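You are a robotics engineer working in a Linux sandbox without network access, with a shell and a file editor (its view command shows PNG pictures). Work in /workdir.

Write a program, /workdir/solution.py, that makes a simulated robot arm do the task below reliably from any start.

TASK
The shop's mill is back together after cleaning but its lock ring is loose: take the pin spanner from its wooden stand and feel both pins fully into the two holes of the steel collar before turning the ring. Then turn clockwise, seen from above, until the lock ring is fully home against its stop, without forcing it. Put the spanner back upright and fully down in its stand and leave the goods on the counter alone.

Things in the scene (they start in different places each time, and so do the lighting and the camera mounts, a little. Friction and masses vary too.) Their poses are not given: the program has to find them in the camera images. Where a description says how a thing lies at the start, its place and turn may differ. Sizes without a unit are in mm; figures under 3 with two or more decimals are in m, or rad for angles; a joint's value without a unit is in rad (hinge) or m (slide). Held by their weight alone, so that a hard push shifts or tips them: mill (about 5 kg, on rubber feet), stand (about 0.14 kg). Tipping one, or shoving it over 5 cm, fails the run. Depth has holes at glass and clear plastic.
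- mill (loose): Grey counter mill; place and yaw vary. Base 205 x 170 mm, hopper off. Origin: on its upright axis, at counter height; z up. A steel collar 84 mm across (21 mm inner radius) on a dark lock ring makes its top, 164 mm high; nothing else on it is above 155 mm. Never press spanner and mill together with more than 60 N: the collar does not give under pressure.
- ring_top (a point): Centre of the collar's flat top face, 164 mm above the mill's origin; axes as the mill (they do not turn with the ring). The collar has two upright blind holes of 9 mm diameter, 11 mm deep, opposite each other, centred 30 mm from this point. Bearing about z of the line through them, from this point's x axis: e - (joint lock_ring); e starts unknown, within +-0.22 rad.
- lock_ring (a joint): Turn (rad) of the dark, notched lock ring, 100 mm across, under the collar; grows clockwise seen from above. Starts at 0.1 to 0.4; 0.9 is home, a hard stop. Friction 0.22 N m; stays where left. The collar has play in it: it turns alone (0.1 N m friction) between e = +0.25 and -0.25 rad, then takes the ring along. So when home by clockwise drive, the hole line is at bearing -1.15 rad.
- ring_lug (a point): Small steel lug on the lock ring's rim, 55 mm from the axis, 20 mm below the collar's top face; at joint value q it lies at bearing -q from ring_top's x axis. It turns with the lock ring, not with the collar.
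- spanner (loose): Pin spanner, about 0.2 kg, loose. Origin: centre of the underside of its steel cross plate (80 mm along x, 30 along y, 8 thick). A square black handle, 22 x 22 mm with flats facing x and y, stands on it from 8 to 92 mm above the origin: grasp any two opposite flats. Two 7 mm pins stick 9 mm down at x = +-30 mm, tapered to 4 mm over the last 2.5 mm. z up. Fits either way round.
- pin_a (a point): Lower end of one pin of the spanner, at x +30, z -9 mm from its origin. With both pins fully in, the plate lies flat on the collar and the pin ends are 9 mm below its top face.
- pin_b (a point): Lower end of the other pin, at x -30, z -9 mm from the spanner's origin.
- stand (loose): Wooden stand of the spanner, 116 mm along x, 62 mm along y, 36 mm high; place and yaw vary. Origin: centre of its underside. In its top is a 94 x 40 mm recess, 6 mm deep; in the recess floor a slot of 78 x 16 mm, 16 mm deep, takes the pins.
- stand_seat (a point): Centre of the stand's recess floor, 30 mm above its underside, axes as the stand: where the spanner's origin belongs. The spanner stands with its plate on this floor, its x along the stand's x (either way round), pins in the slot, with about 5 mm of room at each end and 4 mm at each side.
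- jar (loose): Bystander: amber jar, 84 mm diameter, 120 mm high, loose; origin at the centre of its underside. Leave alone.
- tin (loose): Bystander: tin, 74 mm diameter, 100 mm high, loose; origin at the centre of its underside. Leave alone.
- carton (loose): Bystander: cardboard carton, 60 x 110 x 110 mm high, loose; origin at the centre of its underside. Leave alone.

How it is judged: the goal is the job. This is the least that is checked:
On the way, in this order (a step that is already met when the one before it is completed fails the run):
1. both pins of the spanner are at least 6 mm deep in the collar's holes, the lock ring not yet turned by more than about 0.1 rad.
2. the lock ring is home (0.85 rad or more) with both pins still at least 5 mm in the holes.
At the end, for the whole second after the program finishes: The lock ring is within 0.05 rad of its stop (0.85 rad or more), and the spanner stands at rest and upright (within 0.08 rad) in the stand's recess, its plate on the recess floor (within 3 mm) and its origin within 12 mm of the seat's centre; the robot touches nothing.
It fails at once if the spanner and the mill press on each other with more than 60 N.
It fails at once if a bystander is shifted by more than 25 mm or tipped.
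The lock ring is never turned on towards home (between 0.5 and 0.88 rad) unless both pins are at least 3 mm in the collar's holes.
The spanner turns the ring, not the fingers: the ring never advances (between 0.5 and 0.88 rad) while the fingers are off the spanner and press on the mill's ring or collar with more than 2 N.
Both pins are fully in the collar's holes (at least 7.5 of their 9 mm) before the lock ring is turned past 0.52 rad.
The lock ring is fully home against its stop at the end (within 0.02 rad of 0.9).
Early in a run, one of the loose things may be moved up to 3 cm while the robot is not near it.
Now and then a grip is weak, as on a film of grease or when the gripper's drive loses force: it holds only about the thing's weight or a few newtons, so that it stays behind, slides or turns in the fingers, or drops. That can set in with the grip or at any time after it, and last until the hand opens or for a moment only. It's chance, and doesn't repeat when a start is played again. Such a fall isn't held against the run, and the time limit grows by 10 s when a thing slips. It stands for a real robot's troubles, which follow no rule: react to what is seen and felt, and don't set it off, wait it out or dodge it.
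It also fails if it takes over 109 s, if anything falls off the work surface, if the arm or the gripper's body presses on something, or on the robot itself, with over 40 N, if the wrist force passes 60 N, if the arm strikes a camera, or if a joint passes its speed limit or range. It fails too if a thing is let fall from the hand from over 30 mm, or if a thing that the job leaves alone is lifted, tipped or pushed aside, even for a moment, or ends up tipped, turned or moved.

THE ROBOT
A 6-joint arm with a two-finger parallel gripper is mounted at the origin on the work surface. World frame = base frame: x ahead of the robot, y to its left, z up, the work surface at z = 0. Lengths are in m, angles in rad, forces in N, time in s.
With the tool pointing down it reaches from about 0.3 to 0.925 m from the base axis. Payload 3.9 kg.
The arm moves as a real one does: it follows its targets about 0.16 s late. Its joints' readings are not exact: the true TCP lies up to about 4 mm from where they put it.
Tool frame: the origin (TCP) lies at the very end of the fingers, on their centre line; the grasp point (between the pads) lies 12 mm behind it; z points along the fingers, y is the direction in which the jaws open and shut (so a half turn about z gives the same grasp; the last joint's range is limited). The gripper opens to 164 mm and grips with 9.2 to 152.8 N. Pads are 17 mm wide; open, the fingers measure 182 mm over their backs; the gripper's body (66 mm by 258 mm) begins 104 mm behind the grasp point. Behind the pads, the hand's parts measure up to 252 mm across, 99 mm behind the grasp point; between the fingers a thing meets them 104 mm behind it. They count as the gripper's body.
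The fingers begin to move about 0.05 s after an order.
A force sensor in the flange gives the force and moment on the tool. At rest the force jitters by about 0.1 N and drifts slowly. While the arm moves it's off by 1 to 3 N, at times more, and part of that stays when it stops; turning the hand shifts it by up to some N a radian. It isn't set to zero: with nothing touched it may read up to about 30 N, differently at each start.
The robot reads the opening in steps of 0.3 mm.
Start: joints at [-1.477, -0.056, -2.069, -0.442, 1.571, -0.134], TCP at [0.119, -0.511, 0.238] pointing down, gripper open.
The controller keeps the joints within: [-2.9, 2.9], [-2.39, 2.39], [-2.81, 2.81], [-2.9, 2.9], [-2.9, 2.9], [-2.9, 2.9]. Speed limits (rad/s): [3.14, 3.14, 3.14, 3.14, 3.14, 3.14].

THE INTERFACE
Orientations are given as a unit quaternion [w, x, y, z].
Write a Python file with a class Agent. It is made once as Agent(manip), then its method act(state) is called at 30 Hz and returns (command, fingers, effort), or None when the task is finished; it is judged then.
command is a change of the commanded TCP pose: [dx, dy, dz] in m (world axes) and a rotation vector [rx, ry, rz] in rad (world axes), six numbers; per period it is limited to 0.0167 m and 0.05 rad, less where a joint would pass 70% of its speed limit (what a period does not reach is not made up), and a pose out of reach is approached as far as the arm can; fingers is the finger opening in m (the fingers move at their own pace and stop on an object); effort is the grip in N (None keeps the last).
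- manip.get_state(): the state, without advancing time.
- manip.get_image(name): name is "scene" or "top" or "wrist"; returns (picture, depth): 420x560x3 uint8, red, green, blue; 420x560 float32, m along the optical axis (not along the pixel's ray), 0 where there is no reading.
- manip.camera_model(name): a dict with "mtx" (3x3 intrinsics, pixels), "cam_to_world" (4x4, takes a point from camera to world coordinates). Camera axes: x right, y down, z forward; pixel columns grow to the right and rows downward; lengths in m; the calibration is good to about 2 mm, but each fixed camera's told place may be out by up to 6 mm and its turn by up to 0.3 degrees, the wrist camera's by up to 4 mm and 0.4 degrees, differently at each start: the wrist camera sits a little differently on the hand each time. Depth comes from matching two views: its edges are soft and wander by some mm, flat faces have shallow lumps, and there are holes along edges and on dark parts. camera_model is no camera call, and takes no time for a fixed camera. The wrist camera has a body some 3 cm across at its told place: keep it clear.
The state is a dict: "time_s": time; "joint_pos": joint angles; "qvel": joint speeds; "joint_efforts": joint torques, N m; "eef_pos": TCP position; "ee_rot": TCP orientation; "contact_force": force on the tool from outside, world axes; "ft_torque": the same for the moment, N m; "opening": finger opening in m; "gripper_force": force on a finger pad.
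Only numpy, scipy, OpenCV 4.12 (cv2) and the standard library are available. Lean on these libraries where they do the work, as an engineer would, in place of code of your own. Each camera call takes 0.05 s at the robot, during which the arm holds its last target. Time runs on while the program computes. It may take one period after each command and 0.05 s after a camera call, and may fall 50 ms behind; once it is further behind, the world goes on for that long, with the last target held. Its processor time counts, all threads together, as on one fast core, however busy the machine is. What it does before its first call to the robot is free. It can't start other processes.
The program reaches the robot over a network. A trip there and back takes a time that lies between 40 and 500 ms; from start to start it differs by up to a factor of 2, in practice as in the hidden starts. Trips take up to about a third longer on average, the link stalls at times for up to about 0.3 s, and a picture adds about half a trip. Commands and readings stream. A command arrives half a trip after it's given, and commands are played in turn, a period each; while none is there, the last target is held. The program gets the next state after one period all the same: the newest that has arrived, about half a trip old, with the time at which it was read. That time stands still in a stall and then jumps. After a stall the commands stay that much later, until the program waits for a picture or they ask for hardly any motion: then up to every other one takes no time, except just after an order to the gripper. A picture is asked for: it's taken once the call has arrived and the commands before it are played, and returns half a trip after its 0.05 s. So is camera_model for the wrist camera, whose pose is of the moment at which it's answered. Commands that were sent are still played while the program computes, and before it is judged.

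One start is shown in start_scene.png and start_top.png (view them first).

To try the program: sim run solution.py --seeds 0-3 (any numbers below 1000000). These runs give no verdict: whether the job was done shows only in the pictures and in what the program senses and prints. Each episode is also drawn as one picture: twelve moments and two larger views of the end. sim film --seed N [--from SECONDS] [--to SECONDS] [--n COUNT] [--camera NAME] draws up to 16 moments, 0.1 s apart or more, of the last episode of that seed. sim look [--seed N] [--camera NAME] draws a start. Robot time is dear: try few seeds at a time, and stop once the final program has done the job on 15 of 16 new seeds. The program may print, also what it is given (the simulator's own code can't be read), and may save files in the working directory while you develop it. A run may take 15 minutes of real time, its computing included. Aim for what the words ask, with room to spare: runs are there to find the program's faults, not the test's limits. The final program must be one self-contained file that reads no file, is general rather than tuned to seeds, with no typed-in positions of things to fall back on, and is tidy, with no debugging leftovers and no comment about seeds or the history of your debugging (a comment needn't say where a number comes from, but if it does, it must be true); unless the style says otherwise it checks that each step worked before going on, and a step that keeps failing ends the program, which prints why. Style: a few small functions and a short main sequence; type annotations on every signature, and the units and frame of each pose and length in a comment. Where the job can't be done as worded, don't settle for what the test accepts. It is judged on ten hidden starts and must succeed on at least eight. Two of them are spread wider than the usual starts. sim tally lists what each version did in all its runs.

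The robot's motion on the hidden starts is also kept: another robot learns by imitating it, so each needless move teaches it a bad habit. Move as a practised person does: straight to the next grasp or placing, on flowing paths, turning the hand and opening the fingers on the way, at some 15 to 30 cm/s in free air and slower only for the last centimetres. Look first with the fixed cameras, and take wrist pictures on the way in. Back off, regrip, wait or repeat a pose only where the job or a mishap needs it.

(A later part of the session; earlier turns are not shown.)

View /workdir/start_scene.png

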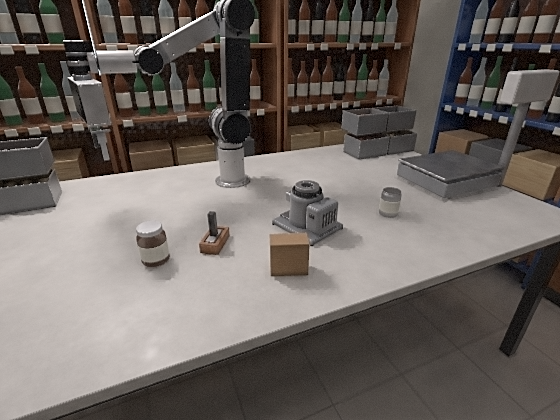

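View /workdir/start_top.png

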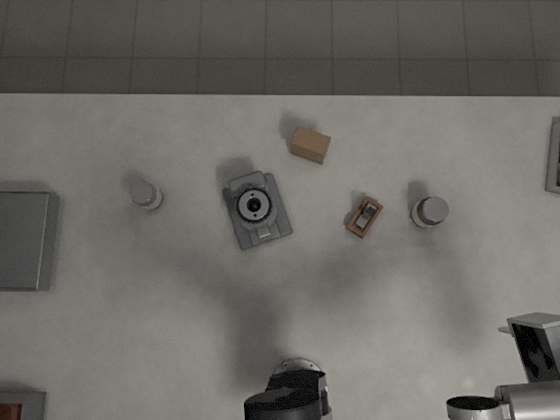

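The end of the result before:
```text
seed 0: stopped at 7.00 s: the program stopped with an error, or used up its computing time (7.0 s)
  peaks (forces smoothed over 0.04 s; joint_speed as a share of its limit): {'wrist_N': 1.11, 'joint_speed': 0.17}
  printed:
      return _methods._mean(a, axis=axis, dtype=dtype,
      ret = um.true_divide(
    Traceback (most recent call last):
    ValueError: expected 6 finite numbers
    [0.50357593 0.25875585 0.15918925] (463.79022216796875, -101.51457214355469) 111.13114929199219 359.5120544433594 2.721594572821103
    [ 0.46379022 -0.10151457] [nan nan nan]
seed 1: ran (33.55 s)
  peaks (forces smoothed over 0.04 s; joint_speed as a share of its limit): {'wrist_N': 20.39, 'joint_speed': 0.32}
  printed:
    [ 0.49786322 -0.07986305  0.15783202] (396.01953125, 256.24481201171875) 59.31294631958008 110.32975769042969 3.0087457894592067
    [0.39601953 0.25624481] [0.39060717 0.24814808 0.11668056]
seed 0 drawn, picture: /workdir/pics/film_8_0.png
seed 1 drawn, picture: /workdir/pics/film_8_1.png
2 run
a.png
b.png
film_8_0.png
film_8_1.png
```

```bash
cd /workdir; cat > dev/v1.py <<'E'
import numpy as np, pickle, cv2,sys
np.set_printoptions(precision=4,suppress=True,linewidth=200)
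log,pics=pickle.load(open(sys.argv[1],'rb'))
ims=[]
for im,dp,cm,st in pics[1:10]:
    ims.append(cv2.resize(im[70:280,140:420,::-1],None,fx=2,fy=2,interpolation=cv2.INTER_CUBIC))
cv2.imwrite('pics/a.png',np.vstack([np.hstack(ims[i:i+3]) for i in (0,3,6)]))
ims=[]
for im,dp,cm,st in pics[1:10]:
    v,u=np.mgrid[:420,:560];K=cm['mtx'];T=cm['cam_to_world']
    P=np.stack([(u-K[0,2])/K[0,0]*dp,(v-K[1,2])/K[1,1]*dp,dp],-1)@T[:3,:3].T+T[:3,3]
    h=cv2.applyColorMap(np.clip((P[...,2]-st['eef_pos'][2]+.16)/.2*255,0,255).astype('u1'),cv2.COLORMAP_JET);h[dp==0]=0
    ims.append(cv2.resize(h[70:280,140:420],None,fx=2,fy=2,interpolation=cv2.INTER_NEAREST))
cv2.imwrite('pics/b.png',np.vstack([np.hstack(ims[i:i+3]) for i in (0,3,6)]))
for i,(st,p,y) in enumerate(log):
    if i%8==0 or st['contact_force'][2]-log[0][0]['contact_force'][2]>5 and i%2==0: print('%.2f'%st['time_s'],p*1e3,(st['eef_pos']-p)*1e3,(st['contact_force']-log[0][0]['contact_force']).round(1),(st['ft_torque']-log[0][0]['ft_torque']).round(2),round(st['opening']*1e3,1),round(st['gripper_force'],1))
E
python3 dev/v1.py data/p1_0.pkl
```

View /workdir/pics/a.png

View /workdir/pics/b.png

View /workdir/pics/film_8_1.png

```text
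0.00 [ 118.5707 -510.8803  238.0207] [-0.0567 -0.1528 -0.0004] [0. 0. 0.] [0. 0. 0.] 164.2 0.0
0.52 [ 122.8991 -499.2094  238.052 ] [ -4.3881 -11.8267   0.004 ] [-0.4  0.1 -0.1] [-0.01 -0.   -0.  ] 163.5 0.0
0.79 [ 133.4275 -470.8209  238.1282] [-13.1505 -35.6063   0.6386] [-0.4 -0.2  0.1] [-0.08  0.01 -0.01] 127.2 0.0
1.06 [ 149.1835 -428.3371  238.2423] [-20.9934 -57.1798   0.4769] [-1.  -1.1  0.4] [-0.06  0.03 -0.01] 87.3 0.0
1.32 [ 169.1943 -374.3804  238.3871] [-27.5365 -75.2419   0.553 ] [1.  0.2 0.6] [-0.05  0.03 -0.03] 70.0 0.0
1.58 [ 192.4876 -311.5732  238.5557] [-33.2583 -91.0218   0.6441] [ 0.3  2.  -1.5] [-0.04  0.03 -0.03] 70.0 0.0
1.85 [ 218.0907 -242.5379  238.741 ] [ -36.9564 -101.5336    0.7079] [2.  2.2 3.1] [-0.02  0.02 -0.06] 70.0 0.0
2.12 [ 245.031  -169.8968  238.936 ] [ -39.1831 -108.1229    0.6704] [ 0.5  2.8 -0.8] [-0.03  0.05 -0.08] 70.0 0.0
2.38 [272.3361 -96.2723 239.1336] [ -39.9321 -110.8233    0.5321] [1.6 4.2 0.7] [-0.01  0.07 -0.09] 70.0 0.0
2.65 [299.0333 -24.2868 239.3268] [ -39.3771 -109.6673    0.3777] [1.6 4.7 1.4] [-0.03  0.07 -0.09] 70.0 0.0
2.92 [324.1501  43.4373 239.5086] [ -38.5247 -104.1431   -0.7339] [-0.7  4.  -0.9] [-0.03  0.08 -0.1 ] 70.0 0.0
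3.18 [346.714  104.2777 239.6719] [-35.6012 -95.2986  -0.7537] [-0.5  5.4 -0.6] [-0.04  0.06 -0.08] 70.0 0.0
3.45 [365.7523 155.612  239.8097] [-31.0765 -82.3605  -0.5644] [-0.9  6.5  1.1] [-0.04  0.05 -0.07] 70.0 0.0
3.72 [380.2925 194.8179 239.9149] [-25.0135 -65.3246  -0.4395] [-1.4  6.3 -0.1] [-0.04  0.05 -0.06] 70.0 0.0
3.98 [389.3621 219.2729 239.9806] [-17.8566 -45.4987  -0.3887] [-3.6  6.7 -2. ] [-0.05  0.04 -0.04] 70.0 0.0
4.26 [392.0458 226.5091 240.    ] [ -7.168  -18.3146   0.1491] [-2.1  5.1  0.4] [-0.03  0.03 -0.04] 70.0 0.0
4.52 [392.0458 226.5091 240.    ] [-1.022  -2.8264  0.3425] [-2.   6.4  0. ] [-0.04  0.02 -0.01] 70.0 0.0
5.35 [392.0627 226.6354 238.9807] [ 0.0083 -0.559   1.4917] [-2.9  5.9  0.2] [-0.08  0.05 -0.03] 70.0 0.0
5.62 [392.3892 229.0789 219.2593] [-0.2082 -2.9347 21.2323] [-3.4  5.9  0.4] [-0.1   0.07 -0.01] 70.0 0.0
5.88 [392.9042 232.9321 188.16  ] [-0.0483 -5.4392 43.7421] [-3.   6.1  0.6] [-0.09  0.06 -0.02] 70.0 0.0
6.15 [393.306  235.9394 163.8874] [-0.2352 -5.1968 40.4897] [-2.5  6.5  0.4] [-0.08  0.05 -0.01] 70.0 0.0
6.42 [393.3704 236.421  160.    ] [ 0.0173 -2.0679 14.4126] [-1.7  7.2  0.1] [-0.08  0.06 -0.01] 70.0 0.0
6.68 [393.3704 236.421  160.    ] [ 0.0242 -0.5404  1.4195] [-3.2  5.9  0. ] [-0.07  0.06 -0.02] 70.0 0.0
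7.54 [392.9751 238.0989 155.7078] [ 0.438  -2.1018  4.7729] [-2.7  5.9  0.5] [-0.08  0.05 -0.03] 70.0 0.0
7.79 [391.5047 244.3391 139.7441] [ 1.926  -7.9649 20.0016] [-2.8  5.5  1.4] [-0.08  0.04 -0.03] 70.0 0.0
8.07 [390.6072 248.1481 130.    ] [ 1.7222 -7.3676 18.2649] [-3.7  7.3  0.5] [-0.08  0.05 -0.01] 70.0 0.0
8.33 [390.6072 248.1481 122.1067] [ 0.2297 -1.8324 11.623 ] [-2.6  5.8 -0.1] [-0.06  0.05 -0.04] 70.0 0.0
8.60 [390.6072 248.1481 105.2533] [ 0.1988 -0.3908 22.6344] [-3.2  7.   0.5] [-0.09  0.05 -0.02] 70.0 0.0
8.86 [390.6072 248.1481  89.68  ] [ 0.1226 -0.3899 25.1826] [-3.   5.4  1.3] [-0.07  0.05 -0.03] 70.0 0.0
9.13 [390.6072 248.1481  85.    ] [ 0.0276 -0.4344 12.2175] [-3.   6.   0.7] [-0.08  0.04 -0.03] 70.0 0.0
9.40 [390.6072 248.1481  85.    ] [-0.0422 -0.4433  1.6609] [-3.1  6.2 -0.7] [-0.09  0.05 -0.02] 70.0 0.0
10.24 [390.6072 248.1481  85.    ] [ 0.0525 -0.4261  0.4862] [-2.7  6.   0.6] [-0.08  0.06 -0.02] 70.0 0.0
10.50 [390.6072 248.1481  85.    ] [ 0.0339 -0.4446  0.4709] [-2.8  5.9  0.6] [-0.09  0.05 -0.03] 64.1 0.0
10.78 [390.6072 248.1481  85.    ] [ 0.0805 -0.3811  0.5203] [-1.5  6.2  1.2] [-0.14 -0.12 -0.04] 23.2 0.1
11.05 [390.6072 248.1481  85.    ] [ 0.0735 -0.3684  0.5282] [-2.4  6.   2. ] [-0.1   0.09 -0.02] 21.6 80.0
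11.31 [390.6072 248.1481  85.    ] [ 0.0722 -0.3574  0.5299] [-2.3  5.9  1.9] [-0.09  0.08 -0.03] 21.6 80.0
11.57 [390.6072 248.1481  85.    ] [ 0.06   -0.3587  0.5204] [-2.1  5.7  1.9] [-0.1   0.1  -0.02] 21.6 80.0
12.40 [390.6072 248.1481  94.4756] [ 0.0485 -0.3719 -8.9637] [-2.2  5.6  2. ] [-0.09  0.08 -0.02] 21.6 80.0
12.66 [390.6072 248.1481 129.8784] [ -1.4474  -1.0371 -43.2964] [-3.3  6.  -2.6] [-0.12  0.04 -0.02] 21.6 80.0
12.93 [390.6072 248.1481 179.2505] [ -0.6982  -0.709  -69.016 ] [-1.6  6.7 -2.1] [-0.1   0.05 -0.02] 21.6 80.0
13.20 [390.6072 248.1481 229.4444] [ -0.2829  -0.503  -76.0646] [-2.9  6.4 -1.2] [-0.1   0.04 -0.02] 21.6 80.0
13.47 [390.6072 248.1481 267.3124] [ -0.0696  -0.4311 -61.5568] [-3.7  5.3 -1.8] [-0.09  0.06 -0.02] 21.6 80.0
13.73 [390.6072 248.1481 280.    ] [ -0.1024  -0.4435 -30.5545] [-2.5  6.2 -1.6] [-0.1   0.04 -0.02] 21.6 80.0
14.00 [390.6072 248.1481 280.    ] [-0.1565 -0.4587 -4.0363] [-2.4  5.7 -1. ] [-0.1   0.05 -0.03] 21.6 80.0
14.82 [390.9084 246.8895 279.9348] [-0.3109  0.8661  0.5077] [-2.8  6.  -2.1] [-0.1   0.06 -0.02] 21.6 80.0
15.10 [397.4525 219.5447 278.5185] [-6.8342 28.2064  2.0037] [-3.2  6.2 -2.2] [-0.02  0.09 -0.01] 21.6 80.0
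15.36 [410.5681 164.7406 275.68  ] [-16.5053  70.9161   4.9544] [-2.3  6.8 -1.5] [ 0.05  0.09 -0.03] 21.6 80.0
15.62 [427.6267  93.4609 271.9881] [-23.4305  99.9547   6.131 ] [-4.2  7.3 -2.1] [ 0.01  0.08 -0.01] 21.6 80.0
15.89 [445.9995  16.6894 268.0119] [-26.7446 112.9375   6.4814] [-3.1  6.6 -3.4] [-0.05  0.1  -0.01] 21.6 80.0
16.15 [463.058  -54.5903 264.32  ] [-26.4841 111.9674   6.9008] [-3.1  6.8 -1.5] [-0.09  0.02 -0.02] 21.6 80.0
16.43 [ 476.1737 -109.3944  261.4815] [-22.0597  89.7815   4.6882] [-1.8  5.6 -1.9] [-0.13  0.04 -0.03] 21.6 80.0
16.69 [ 482.7178 -136.7392  260.0652] [-13.5587  53.2527   2.8021] [-1.   5.2 -1.7] [-0.19  0.03 -0.03] 21.6 80.0
16.95 [ 483.019  -137.9978  260.    ] [-3.8161 13.1331  0.9149] [-2.6  5.1 -0.8] [-0.22  0.02 -0.02] 21.6 80.0
17.23 [ 483.019  -137.9978  260.    ] [-0.3191  0.2739  0.4217] [-2.6  7.1 -2.3] [-0.1   0.05 -0.02] 21.6 80.0
18.06 [ 484.0427 -133.9887  260.    ] [-0.9894 -4.4179  0.4779] [-2.2  7.  -1.8] [-0.07  0.06 -0.02] 21.6 80.0
18.32 [ 486.73   -123.4641  260.    ] [ -3.4876 -14.2882   0.4879] [-2.4  6.1 -2. ] [-0.12  0.07 -0.03] 21.6 80.0
18.59 [ 489.4174 -112.9396  260.    ] [ -3.8479 -16.3905   0.4769] [-2.5  6.2 -2.3] [-0.09  0.04 -0.04] 21.6 80.0
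18.86 [ 490.4411 -108.9304  260.    ] [-2.0112 -9.0984  0.4684] [-2.4  5.8 -1.2] [-0.06  0.05 -0.04] 21.6 80.0
19.12 [ 490.4411 -108.9304  260.    ] [-0.222  -1.527   0.4976] [-2.7  5.4 -2.4] [-0.04  0.05 -0.03] 21.6 80.0
19.96 [ 490.4838 -108.7633  259.885 ] [-0.0344 -0.628   0.6039] [-2.2  5.6 -1.8] [-0.08  0.04 -0.04] 21.6 80.0
20.23 [ 491.3778 -105.2621  257.476 ] [-0.9338 -4.1227  2.9933] [-2.   5.7 -2. ] [-0.09  0.05 -0.04] 21.6 80.0
20.50 [493.0537 -98.6987 252.96  ] [-1.5788 -9.2671  7.4426] [-2.4  5.8 -1.8] [-0.1   0.06 -0.04] 21.6 80.0
20.77 [495.0111 -91.0329 247.6855] [ -2.3015 -11.7089   9.0123] [-3.2  5.3 -1.8] [-0.09  0.06 -0.03] 21.6 80.0
21.04 [496.7496 -84.2245 243.0009] [ -2.1214 -11.0158   8.5284] [-4.1  4.9 -1.2] [-0.09  0.04  0.  ] 21.6 80.0
21.29 [497.7687 -80.2334 240.2548] [-1.3725 -8.064   6.4821] [-3.4  5.7 -1.8] [-0.08  0.04  0.02] 21.6 80.0
21.57 [497.8632 -79.8631 240.    ] [ 0.0022 -2.6491  2.7479] [-4.5  3.9 -1.6] [-0.07  0.02  0.03] 21.6 80.0
21.83 [497.8632 -79.8631 240.    ] [ 0.2416 -0.6042  0.9741] [-4.1  5.  -1. ] [-0.09  0.03  0.03] 21.6 80.0
22.66 [497.8632 -79.8631 239.1   ] [ 0.0194 -0.4362  1.3631] [-4.6  4.6 -1.5] [-0.09  0.02  0.04] 21.6 80.0
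22.91 [497.8632 -79.8631 237.9   ] [ 0.0414 -0.4265  2.2651] [-4.3  4.8 -1.3] [-0.08  0.02  0.03] 21.6 80.0
23.19 [497.8632 -79.8631 236.7   ] [ 0.0315 -0.4273  2.2815] [-4.4  5.1 -1.3] [-0.08  0.03  0.04] 21.6 80.0
23.46 [497.8632 -79.8631 235.5   ] [ 0.0296 -0.4235  2.2662] [-4.4  5.  -1.4] [-0.08  0.02  0.04] 21.6 80.0
23.73 [497.8632 -79.8631 234.3   ] [ 0.0237 -0.4251  2.2695] [-4.6  4.9 -1.7] [-0.09  0.03  0.04] 21.6 80.0
24.00 [497.8632 -79.8631 233.1   ] [ 0.0292 -0.4375  2.2386] [-4.2  5.5 -1.6] [-0.09  0.02  0.03] 21.6 80.0
24.25 [497.8632 -79.8631 231.9   ] [ 0.0422 -0.4006  2.3232] [-4.5  4.8 -1. ] [-0.08  0.02  0.05] 21.6 80.0
24.52 [497.8632 -79.8631 230.7   ] [ 0.0479 -0.4022  2.2732] [-4.2  5.  -2. ] [-0.1   0.03  0.03] 21.6 80.0
24.79 [497.8632 -79.8631 229.5   ] [ 0.0387 -0.3943  2.2789] [-4.4  5.1 -1.5] [-0.08  0.03  0.04] 21.6 80.0
25.06 [497.8632 -79.8631 228.3   ] [ 0.0559 -0.4029  2.2888] [-4.4  4.9 -1.8] [-0.08  0.03  0.03] 21.6 80.0
25.32 [497.8632 -79.8631 227.1   ] [ 0.0351 -0.403   2.3025] [-4.   5.2 -1. ] [-0.08  0.03  0.03] 21.6 80.0
25.59 [497.8632 -79.8631 225.9   ] [ 0.1514 -0.445   2.4275] [-4.7  5.2  0.3] [-0.04  0.08  0.03] 21.6 80.0
25.86 [497.8632 -79.8631 224.7   ] [ 0.6668 -0.5813  3.1395] [-5.7  5.3  6.7] [0.06 0.29 0.05] 21.6 80.0
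25.91 [497.8632 -79.8631 224.4   ] [ 0.778  -0.615   3.3401] [-5.9  5.5  7.5] [0.09 0.31 0.07] 21.6 80.0
25.99 [497.8632 -79.8631 224.1   ] [ 0.9674 -0.6818  3.5283] [-6.   5.   9.4] [0.14 0.36 0.06] 21.6 80.0
26.06 [497.8632 -79.8631 223.8   ] [ 1.1384 -0.7286  3.7532] [-5.5  4.7 10.2] [0.17 0.39 0.06] 21.6 80.0
26.12 [497.8632 -79.8631 223.5   ] [ 1.2927 -0.7731  3.9699] [-6.6  5.1 11.3] [0.19 0.44 0.06] 21.6 80.0
26.19 [497.8632 -79.8631 223.2   ] [ 1.4431 -0.8325  4.1772] [-7.4  5.1 12.5] [0.2  0.54 0.08] 21.6 80.0
26.25 [497.8632 -79.8631 222.9   ] [ 1.577  -0.8716  4.4007] [-6.8  5.1 13.3] [0.22 0.52 0.08] 21.6 80.0
26.33 [497.8632 -79.8631 222.9   ] [ 1.7767 -0.9179  4.2969] [-7.   5.3 15.3] [0.32 0.59 0.09] 21.6 80.0
26.39 [497.8632 -79.8631 222.9   ] [ 1.9117 -0.97    4.2199] [-7.6  5.2 16. ] [0.35 0.57 0.09] 21.6 80.0
26.46 [497.8632 -79.8631 222.9   ] [ 2.0898 -0.969   4.1337] [-7.5  5.2 17.3] [0.38 0.54 0.11] 21.6 80.0
26.52 [497.8632 -79.8631 222.9   ] [ 2.2455 -1.0009  4.0836] [-7.3  5.3 18. ] [0.4 0.5 0.1] 21.6 80.0
26.60 [497.8632 -79.8631 222.9   ] [ 2.4622 -1.0249  3.9901] [-7.6  5.4 19.1] [0.44 0.47 0.11] 21.6 80.0
26.66 [497.8632 -79.8631 222.9   ] [ 2.5383 -1.0353  3.9402] [-7.3  5.1 19.7] [0.44 0.47 0.1 ] 21.6 80.0
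26.73 [497.8632 -79.8631 222.9   ] [ 2.5913 -1.0414  3.9223] [-7.5  5.2 19.7] [0.46 0.46 0.1 ] 21.6 80.0
26.77 [497.8632 -79.8631 222.9   ] [ 2.6232 -1.0335  3.9376] [-7.7  5.1 19.8] [0.46 0.46 0.1 ] 21.6 80.0
26.84 [497.8632 -79.8631 222.9   ] [ 2.6254 -1.0412  3.9279] [-7.7  5.2 19.9] [0.45 0.46 0.11] 21.6 80.0
26.92 [497.8632 -79.8631 222.9   ] [ 2.6269 -1.052   3.9243] [-7.6  5.2 20. ] [0.46 0.45 0.1 ] 21.6 80.0
26.99 [497.8632 -79.8631 222.9   ] [ 2.6149 -1.0495  3.9069] [-7.4  5.4 19.9] [0.46 0.45 0.1 ] 21.6 80.0
27.06 [497.8632 -79.8631 222.9   ] [ 2.6348 -1.0488  3.936 ] [-7.5  5.4 19.9] [0.46 0.45 0.1 ] 21.6 80.0
27.12 [497.8632 -79.8631 222.9   ] [ 2.6405 -1.0335  3.9379] [-7.6  4.9 19.8] [0.46 0.45 0.09] 21.6 80.0
27.19 [497.8632 -79.8631 222.9   ] [ 2.6323 -1.0369  3.9226] [-7.5  5.3 20.1] [0.45 0.45 0.1 ] 21.6 80.0
27.26 [497.8632 -79.8631 222.9   ] [ 2.6316 -1.046   3.9179] [-7.8  5.  19.7] [0.46 0.45 0.1 ] 21.6 80.0
27.32 [497.8632 -79.8631 222.9   ] [ 2.6385 -1.0338  3.9309] [-7.5  5.3 19.6] [0.45 0.44 0.1 ] 21.6 80.0
27.40 [497.8632 -79.8631 222.9   ] [ 2.6339 -1.0418  3.923 ] [-7.3  5.2 19.8] [0.45 0.45 0.1 ] 21.6 80.0
27.46 [497.8632 -79.8631 222.9   ] [ 2.6392 -1.0546  3.9427] [-7.7  4.9 20. ] [0.45 0.45 0.1 ] 21.6 80.0
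27.52 [497.8632 -79.8631 222.9   ] [ 2.6219 -1.0446  3.9035] [-7.9  5.1 19.8] [0.46 0.45 0.1 ] 21.6 80.0
27.59 [497.8632 -79.8631 222.9   ] [ 2.6349 -1.0516  3.9266] [-7.5  5.  19.7] [0.46 0.44 0.1 ] 21.6 80.0
27.67 [497.8632 -79.8631 222.9   ] [ 2.6388 -1.0449  3.9205] [-7.6  5.1 20. ] [0.46 0.45 0.09] 21.6 80.0
27.73 [497.8632 -79.8631 222.9   ] [ 2.6294 -1.0328  3.923 ] [-7.6  5.3 19.7] [0.47 0.45 0.1 ] 21.6 80.0
27.79 [497.8632 -79.8631 222.9978] [ 2.6377 -1.0437  3.8325] [-7.4  5.2 19.9] [0.46 0.45 0.11] 21.6 80.0
28.44 [497.8632 -79.8631 223.74  ] [ 2.632  -1.0457  3.0901] [-7.2  5.1 19.9] [0.46 0.45 0.11] 21.6 80.0
28.50 [497.8632 -79.8631 225.1222] [ 2.6468 -1.0461  1.7135] [-7.5  5.2 19.9] [0.45 0.45 0.1 ] 21.6 80.0
28.57 [497.8632 -79.8631 227.0378] [ 2.6214 -1.0398 -0.2186] [-7.4  5.1 19.9] [0.46 0.45 0.1 ] 21.6 80.0
28.63 [497.8632 -79.8631 229.38  ] [ 2.6399 -1.0367 -2.5524] [-7.5  5.2 19.9] [0.46 0.45 0.11] 21.6 80.0
28.70 [497.8632 -79.8631 232.0422] [ 2.631  -1.0488 -5.2193] [-7.4  5.  19.7] [0.45 0.45 0.1 ] 21.6 80.0
28.77 [497.8632 -79.8631 234.9178] [ 2.5751 -1.025  -8.1286] [-6.5  5.  21.3] [0.44 0.23 0.09] 21.6 80.0
28.83 [497.8632 -79.8631 237.9   ] [  2.2912  -0.8228 -10.9333] [-3.4  5.1 14.9] [ 0.26 -0.79  0.03] 21.6 80.1
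28.91 [497.8632 -79.8631 240.8822] [  1.5489  -0.5482 -13.418 ] [-2.6  4.4  7.8] [-0.02 -0.78  0.01] 21.6 80.0
29.11 [497.8632 -79.8631 248.7622] [ -0.9435   0.1175 -17.3544] [-3.8  5.1 -3.7] [-0.1   0.03  0.03] 21.6 80.0
29.37 [497.8632 -79.8631 252.9   ] [-0.101  -0.303  -8.8662] [-4.5  5.6 -1.9] [-0.1   0.02  0.05] 21.6 80.0
29.64 [497.8632 -79.8631 252.9   ] [ 0.0501 -0.4034 -0.7072] [-4.2  4.5 -1.9] [-0.1   0.03  0.04] 21.6 80.0
30.46 [497.8632 -79.8631 252.9   ] [ 0.0282 -0.4065  0.4629] [-4.8  4.7 -2.4] [-0.09  0.02  0.05] 21.6 80.0
30.73 [497.8632 -79.8631 252.9   ] [ 0.034  -0.4204  0.4856] [-4.5  4.6 -2.4] [-0.1   0.02  0.04] 21.6 80.0
31.35 [497.8632 -79.8631 252.9   ] [ 0.0303 -0.4123  0.4815] [-4.6  4.8 -2.2] [-0.11  0.02  0.04] 21.6 80.0
31.62 [497.8632 -79.8631 252.9   ] [ 0.0238 -0.4219  0.4659] [-4.8  4.9 -2.5] [-0.09  0.02  0.04] 21.6 80.0
```

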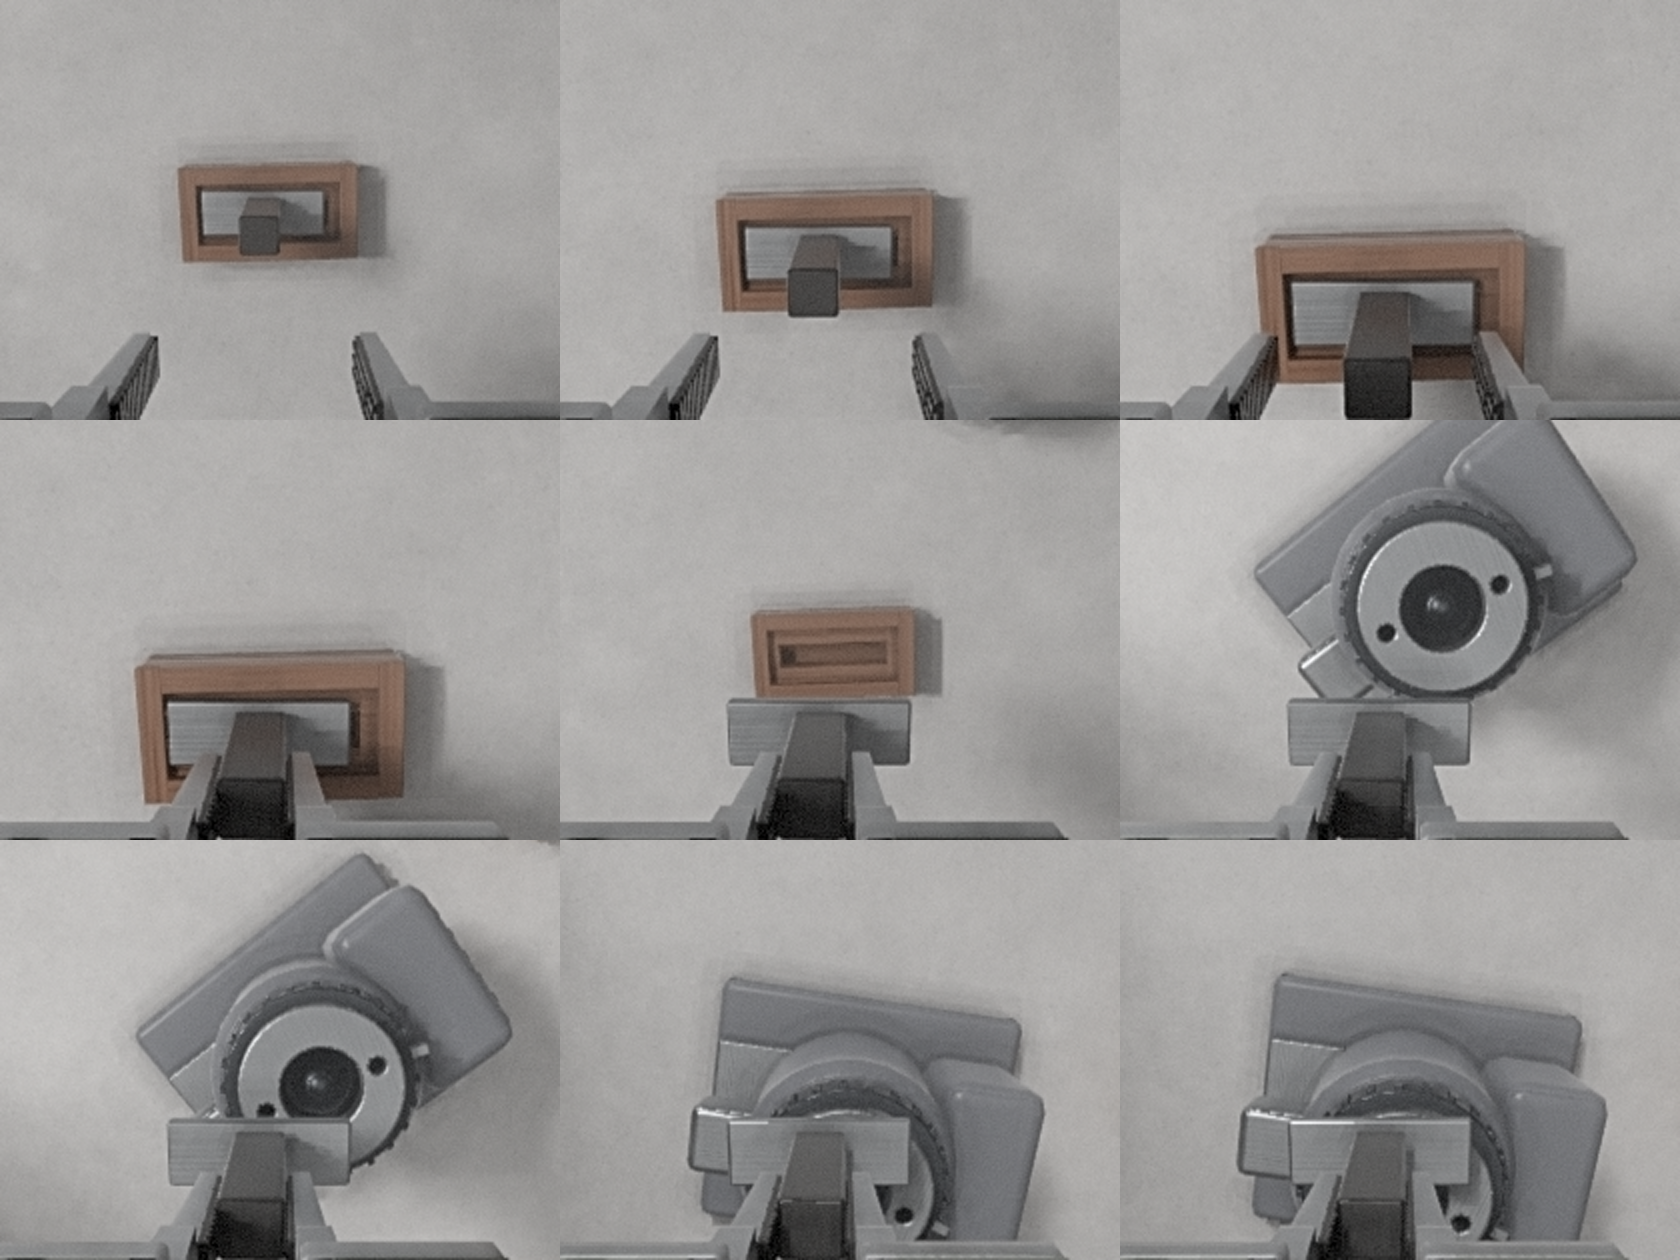

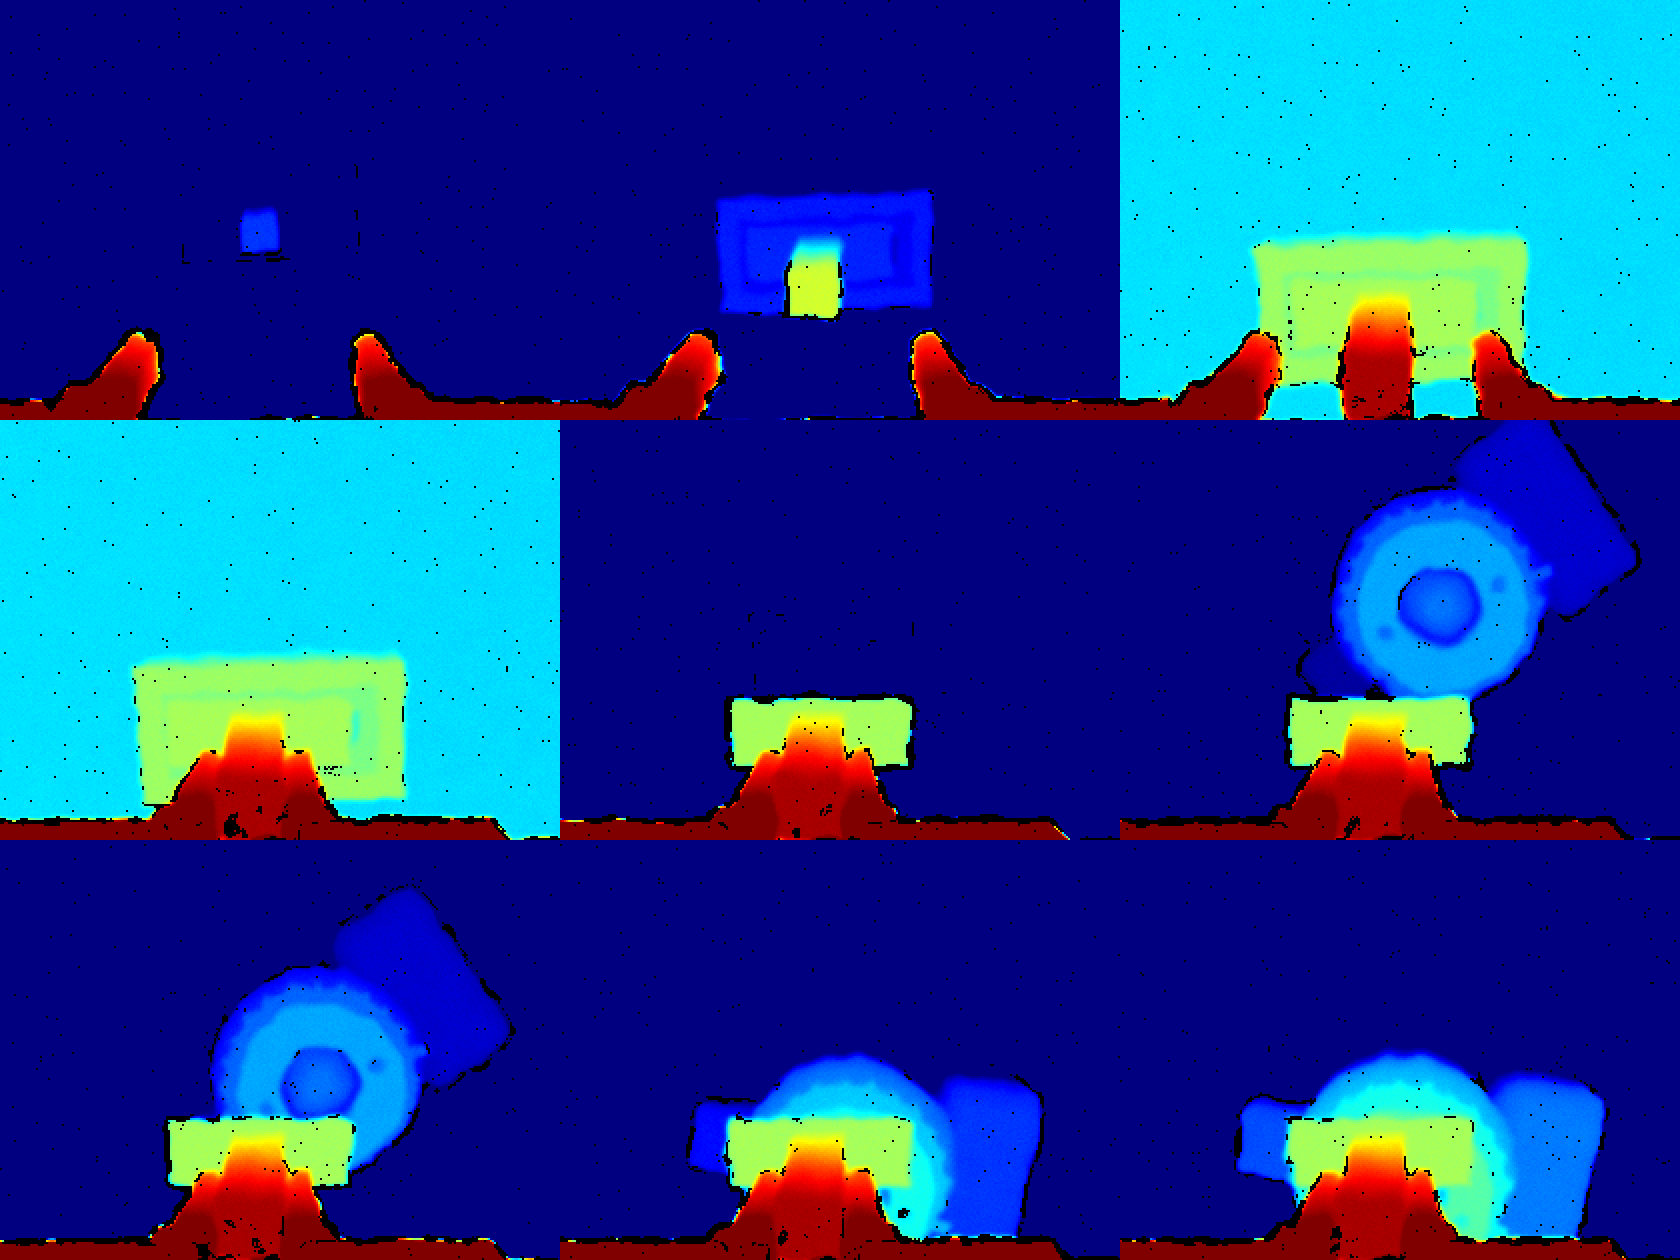

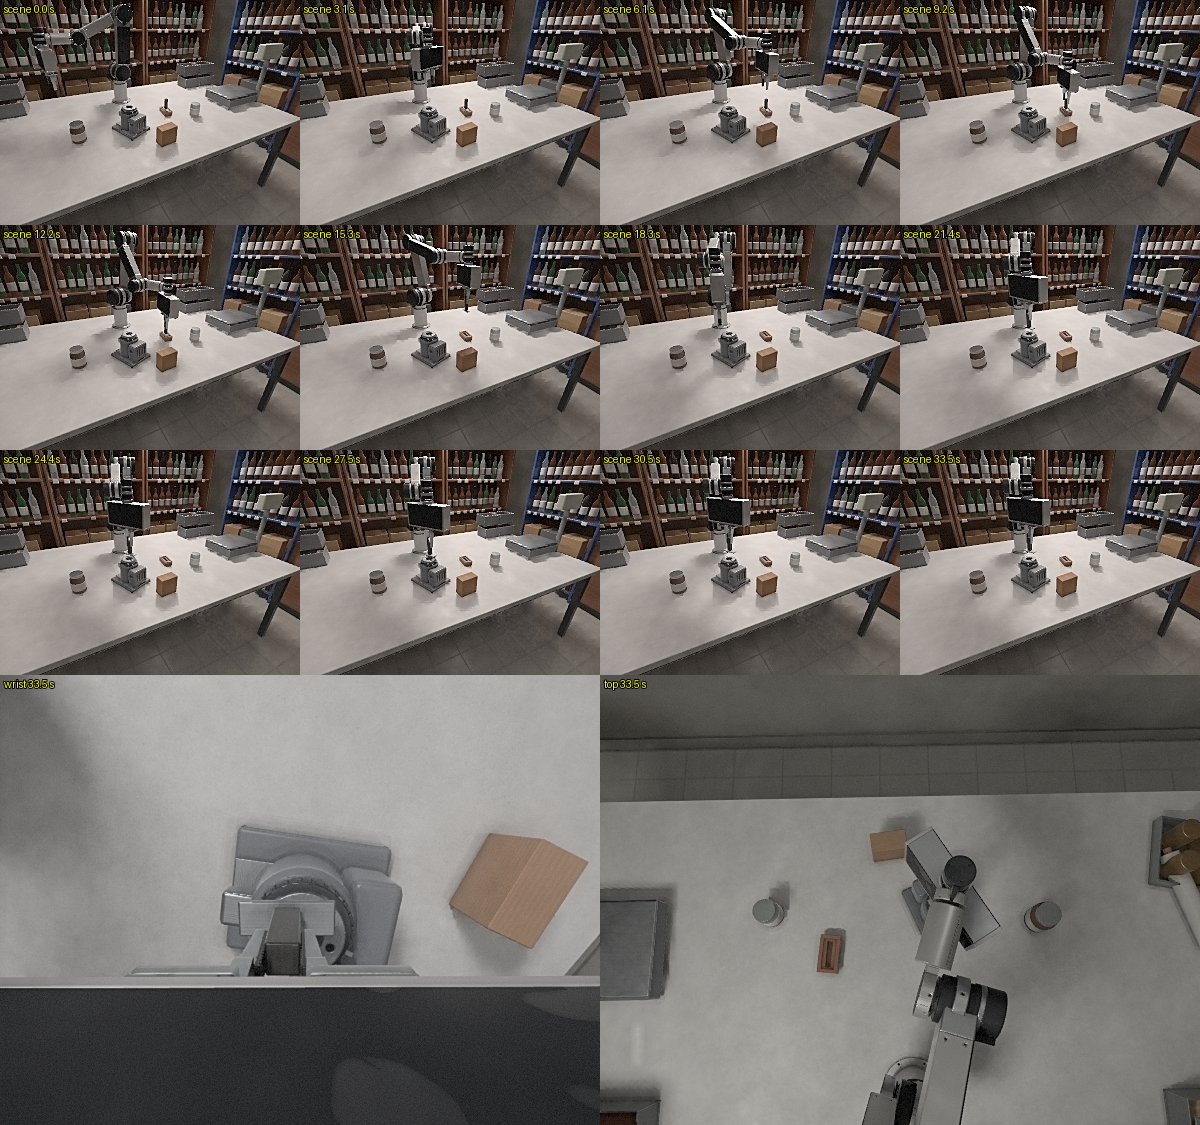

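```bash
cd /workdir; cat > dev/v2.py <<'E'
import numpy as np, pickle, cv2,sys,glob
from scipy.spatial.transform import Rotation as R
np.set_printoptions(precision=1,suppress=True,linewidth=200)
def tool(im,dp,cm,st):
    v,u=np.mgrid[:420,:560];K=cm['mtx'];T=cm['cam_to_world']
    P=np.stack([(u-K[0,2])/K[0,0]*dp,(v-K[1,2])/K[1,1]*dp,dp],-1)@T[:3,:3].T+T[:3,3]
    q=st['ee_rot'];E=R.from_quat(q[[1,2,3,0]]).as_matrix()
    return P[dp>0]*1e3,((P-st['eef_pos'])@E)[dp>0]*1e3
log,pics=pickle.load(open('data/p1_0.pkl','rb'))
L=[p for p in pics[1:10]]+[ (lambda d:d['wrist']+(d['st'],))(pickle.load(open(f,'rb'))) for f in sorted(glob.glob('data/p0*'))]
ims=[]
for i,p in enumerate(L):
    W,Q=tool(*p);o=p[3]['opening']*500
    t=W[abs(W[:,2])<12];A=np.c_[t[:,:2]-t[:,:2].mean(0),np.ones(len(t))];c=np.linalg.lstsq(A,t[:,2],rcond=None)[0]
    s='table tilt mrad %s z %.1f sd %.2f'%(c[:2]*1e3,c[2],np.std(A@c-t[:,2]))
    for sg in (1,-1):
        m=(abs(Q[:,2]+20)<15)&(abs(Q[:,1]*sg-o-5)<14)&(abs(Q[:,0])<20)
        s+=' | %d x %s y %s'%(m.sum(),np.percentile(Q[m,0],[50,80]),np.percentile(Q[m,1]*sg-o,[20,50,80]))
    print(i,s)
    if i in(0,4,9,10):
        im=np.zeros((600,800,3),'u1');m=(abs(Q[:,2])<90)&(abs(Q[:,0])<35)&(abs(Q[:,1])<110)
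        for x,y,z in Q[m]:
            cv2.circle(im,(int(130+x*4),int(300+z*4)),0,(255,255,0) if abs(y)>12 else (0,0,255),-1)
            cv2.circle(im,(int(300+abs(y)*4),int(300+z*4)),0,(255,255,0) if y>0 else (0,255,0),-1)
        cv2.line(im,(130,0),(130,600),(90,90,90));cv2.line(im,(0,300),(800,300),(90,90,90));ims.append(im)
cv2.imwrite('pics/a.png',np.vstack([np.hstack(ims[:2]),np.hstack(ims[2:])]))
cv2.imwrite('pics/b.png',np.vstack([cv2.resize(pics[i][0][190:275,200:340,::-1],None,fx=8,fy=8,interpolation=cv2.INTER_CUBIC) for i in (1,6)]))
E
python3 dev/v2.py
```

View /workdir/pics/a.png

View /workdir/pics/b.png

```text
0 table tilt mrad [-5.3 -2.7] z -6.9 sd 1.59 | 289 x [5.8 6.3] y [-1.7  1.   4.6] | 397 x [5.2 6.6] y [3.2 4.9 9.2]
1 table tilt mrad [-5.5 -2.9] z -6.2 sd 1.45 | 321 x [5.9 6.4] y [-1.7  1.1  5.1] | 427 x [5.4 7. ] y [3.3 5.2 9.4]
2 table tilt mrad [-5.5 -2.7] z -5.3 sd 1.33 | 319 x [5.9 6.6] y [-1.5  1.2  5.2] | 404 x [5.5 6.7] y [3.3 4.6 9.1]
3 table tilt mrad [-5.4 -2.5] z -5.2 sd 1.32 | 584 x [6.5 7.9] y [-7.1 -4.   2.3] | 960 x [6.8 9.5] y [-6.2 -1.5  4.7]
4 table tilt mrad [-5.  -2.8] z -7.1 sd 1.77 | 568 x [6.4 8.3] y [-6.8 -4.   2.3] | 1029 x [6.5 9.8] y [-6.2 -1.7  3.4]
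5 table tilt mrad [-4.  2.] z -6.9 sd 1.77 | 584 x [6.2 8.9] y [-7.1 -4.   2. ] | 984 x [6.5 9.5] y [-6.3 -1.9  3.8]
6 table tilt mrad [-4.2  1.6] z -6.9 sd 1.77 | 575 x [6.1 8.7] y [-7.1 -4.6  2.3] | 990 x [6.4 9.6] y [-6.2 -1.8  3.3]
7 table tilt mrad [-1.9  0.1] z -6.5 sd 1.81 | 581 x [6.3 8.6] y [-7.1 -4.6  2.2] | 1031 x [6.3 9.7] y [-6.2 -1.8  3.7]
8 table tilt mrad [-1.7 -0.1] z -6.3 sd 1.80 | 580 x [6.5 8.7] y [-7.1 -4.6  1.9] | 1007 x [6.4 9.4] y [-6.2 -1.8  3.5]
9 table tilt mrad [5.2 6.5] z -1.4 sd 1.22 | 477 x [4.1 6.5] y [0.8 1.5 4.9] | 551 x [2.9 6.5] y [-1.4 -0.6  3.3]
10 table tilt mrad [2.8 6.7] z -0.6 sd 1.20 | 483 x [6.4 9.5] y [0.4 1.3 4.5] | 575 x [5.9 9.2] y [-0.7 -0.   3.6]
11 table tilt mrad [-2.9  3.4] z -2.6 sd 1.19 | 507 x [3.2 5.9] y [1.  1.7 5.3] | 581 x [3.3 6.4] y [-1.9 -1.3  3. ]
12 table tilt mrad [0.9 5.9] z -7.1 sd 1.50 | 534 x [4.5 6.7] y [-2.  -1.2  2.8] | 596 x [1.9 5.8] y [3.1 3.8 7.3]
13 table tilt mrad [0.7 6.1] z -6.0 sd 1.44 | 482 x [7.4 9.8] y [-0.   0.7  4.4] | 546 x [5.6 8.8] y [-0.4  0.1  3.2]
14 table tilt mrad [-0.2  4.3] z -6.0 sd 1.59 | 483 x [ 8.5 11.5] y [1.2 2.1 5.4] | 533 x [ 8.5 11.6] y [-1.1 -0.6  2.7]
```

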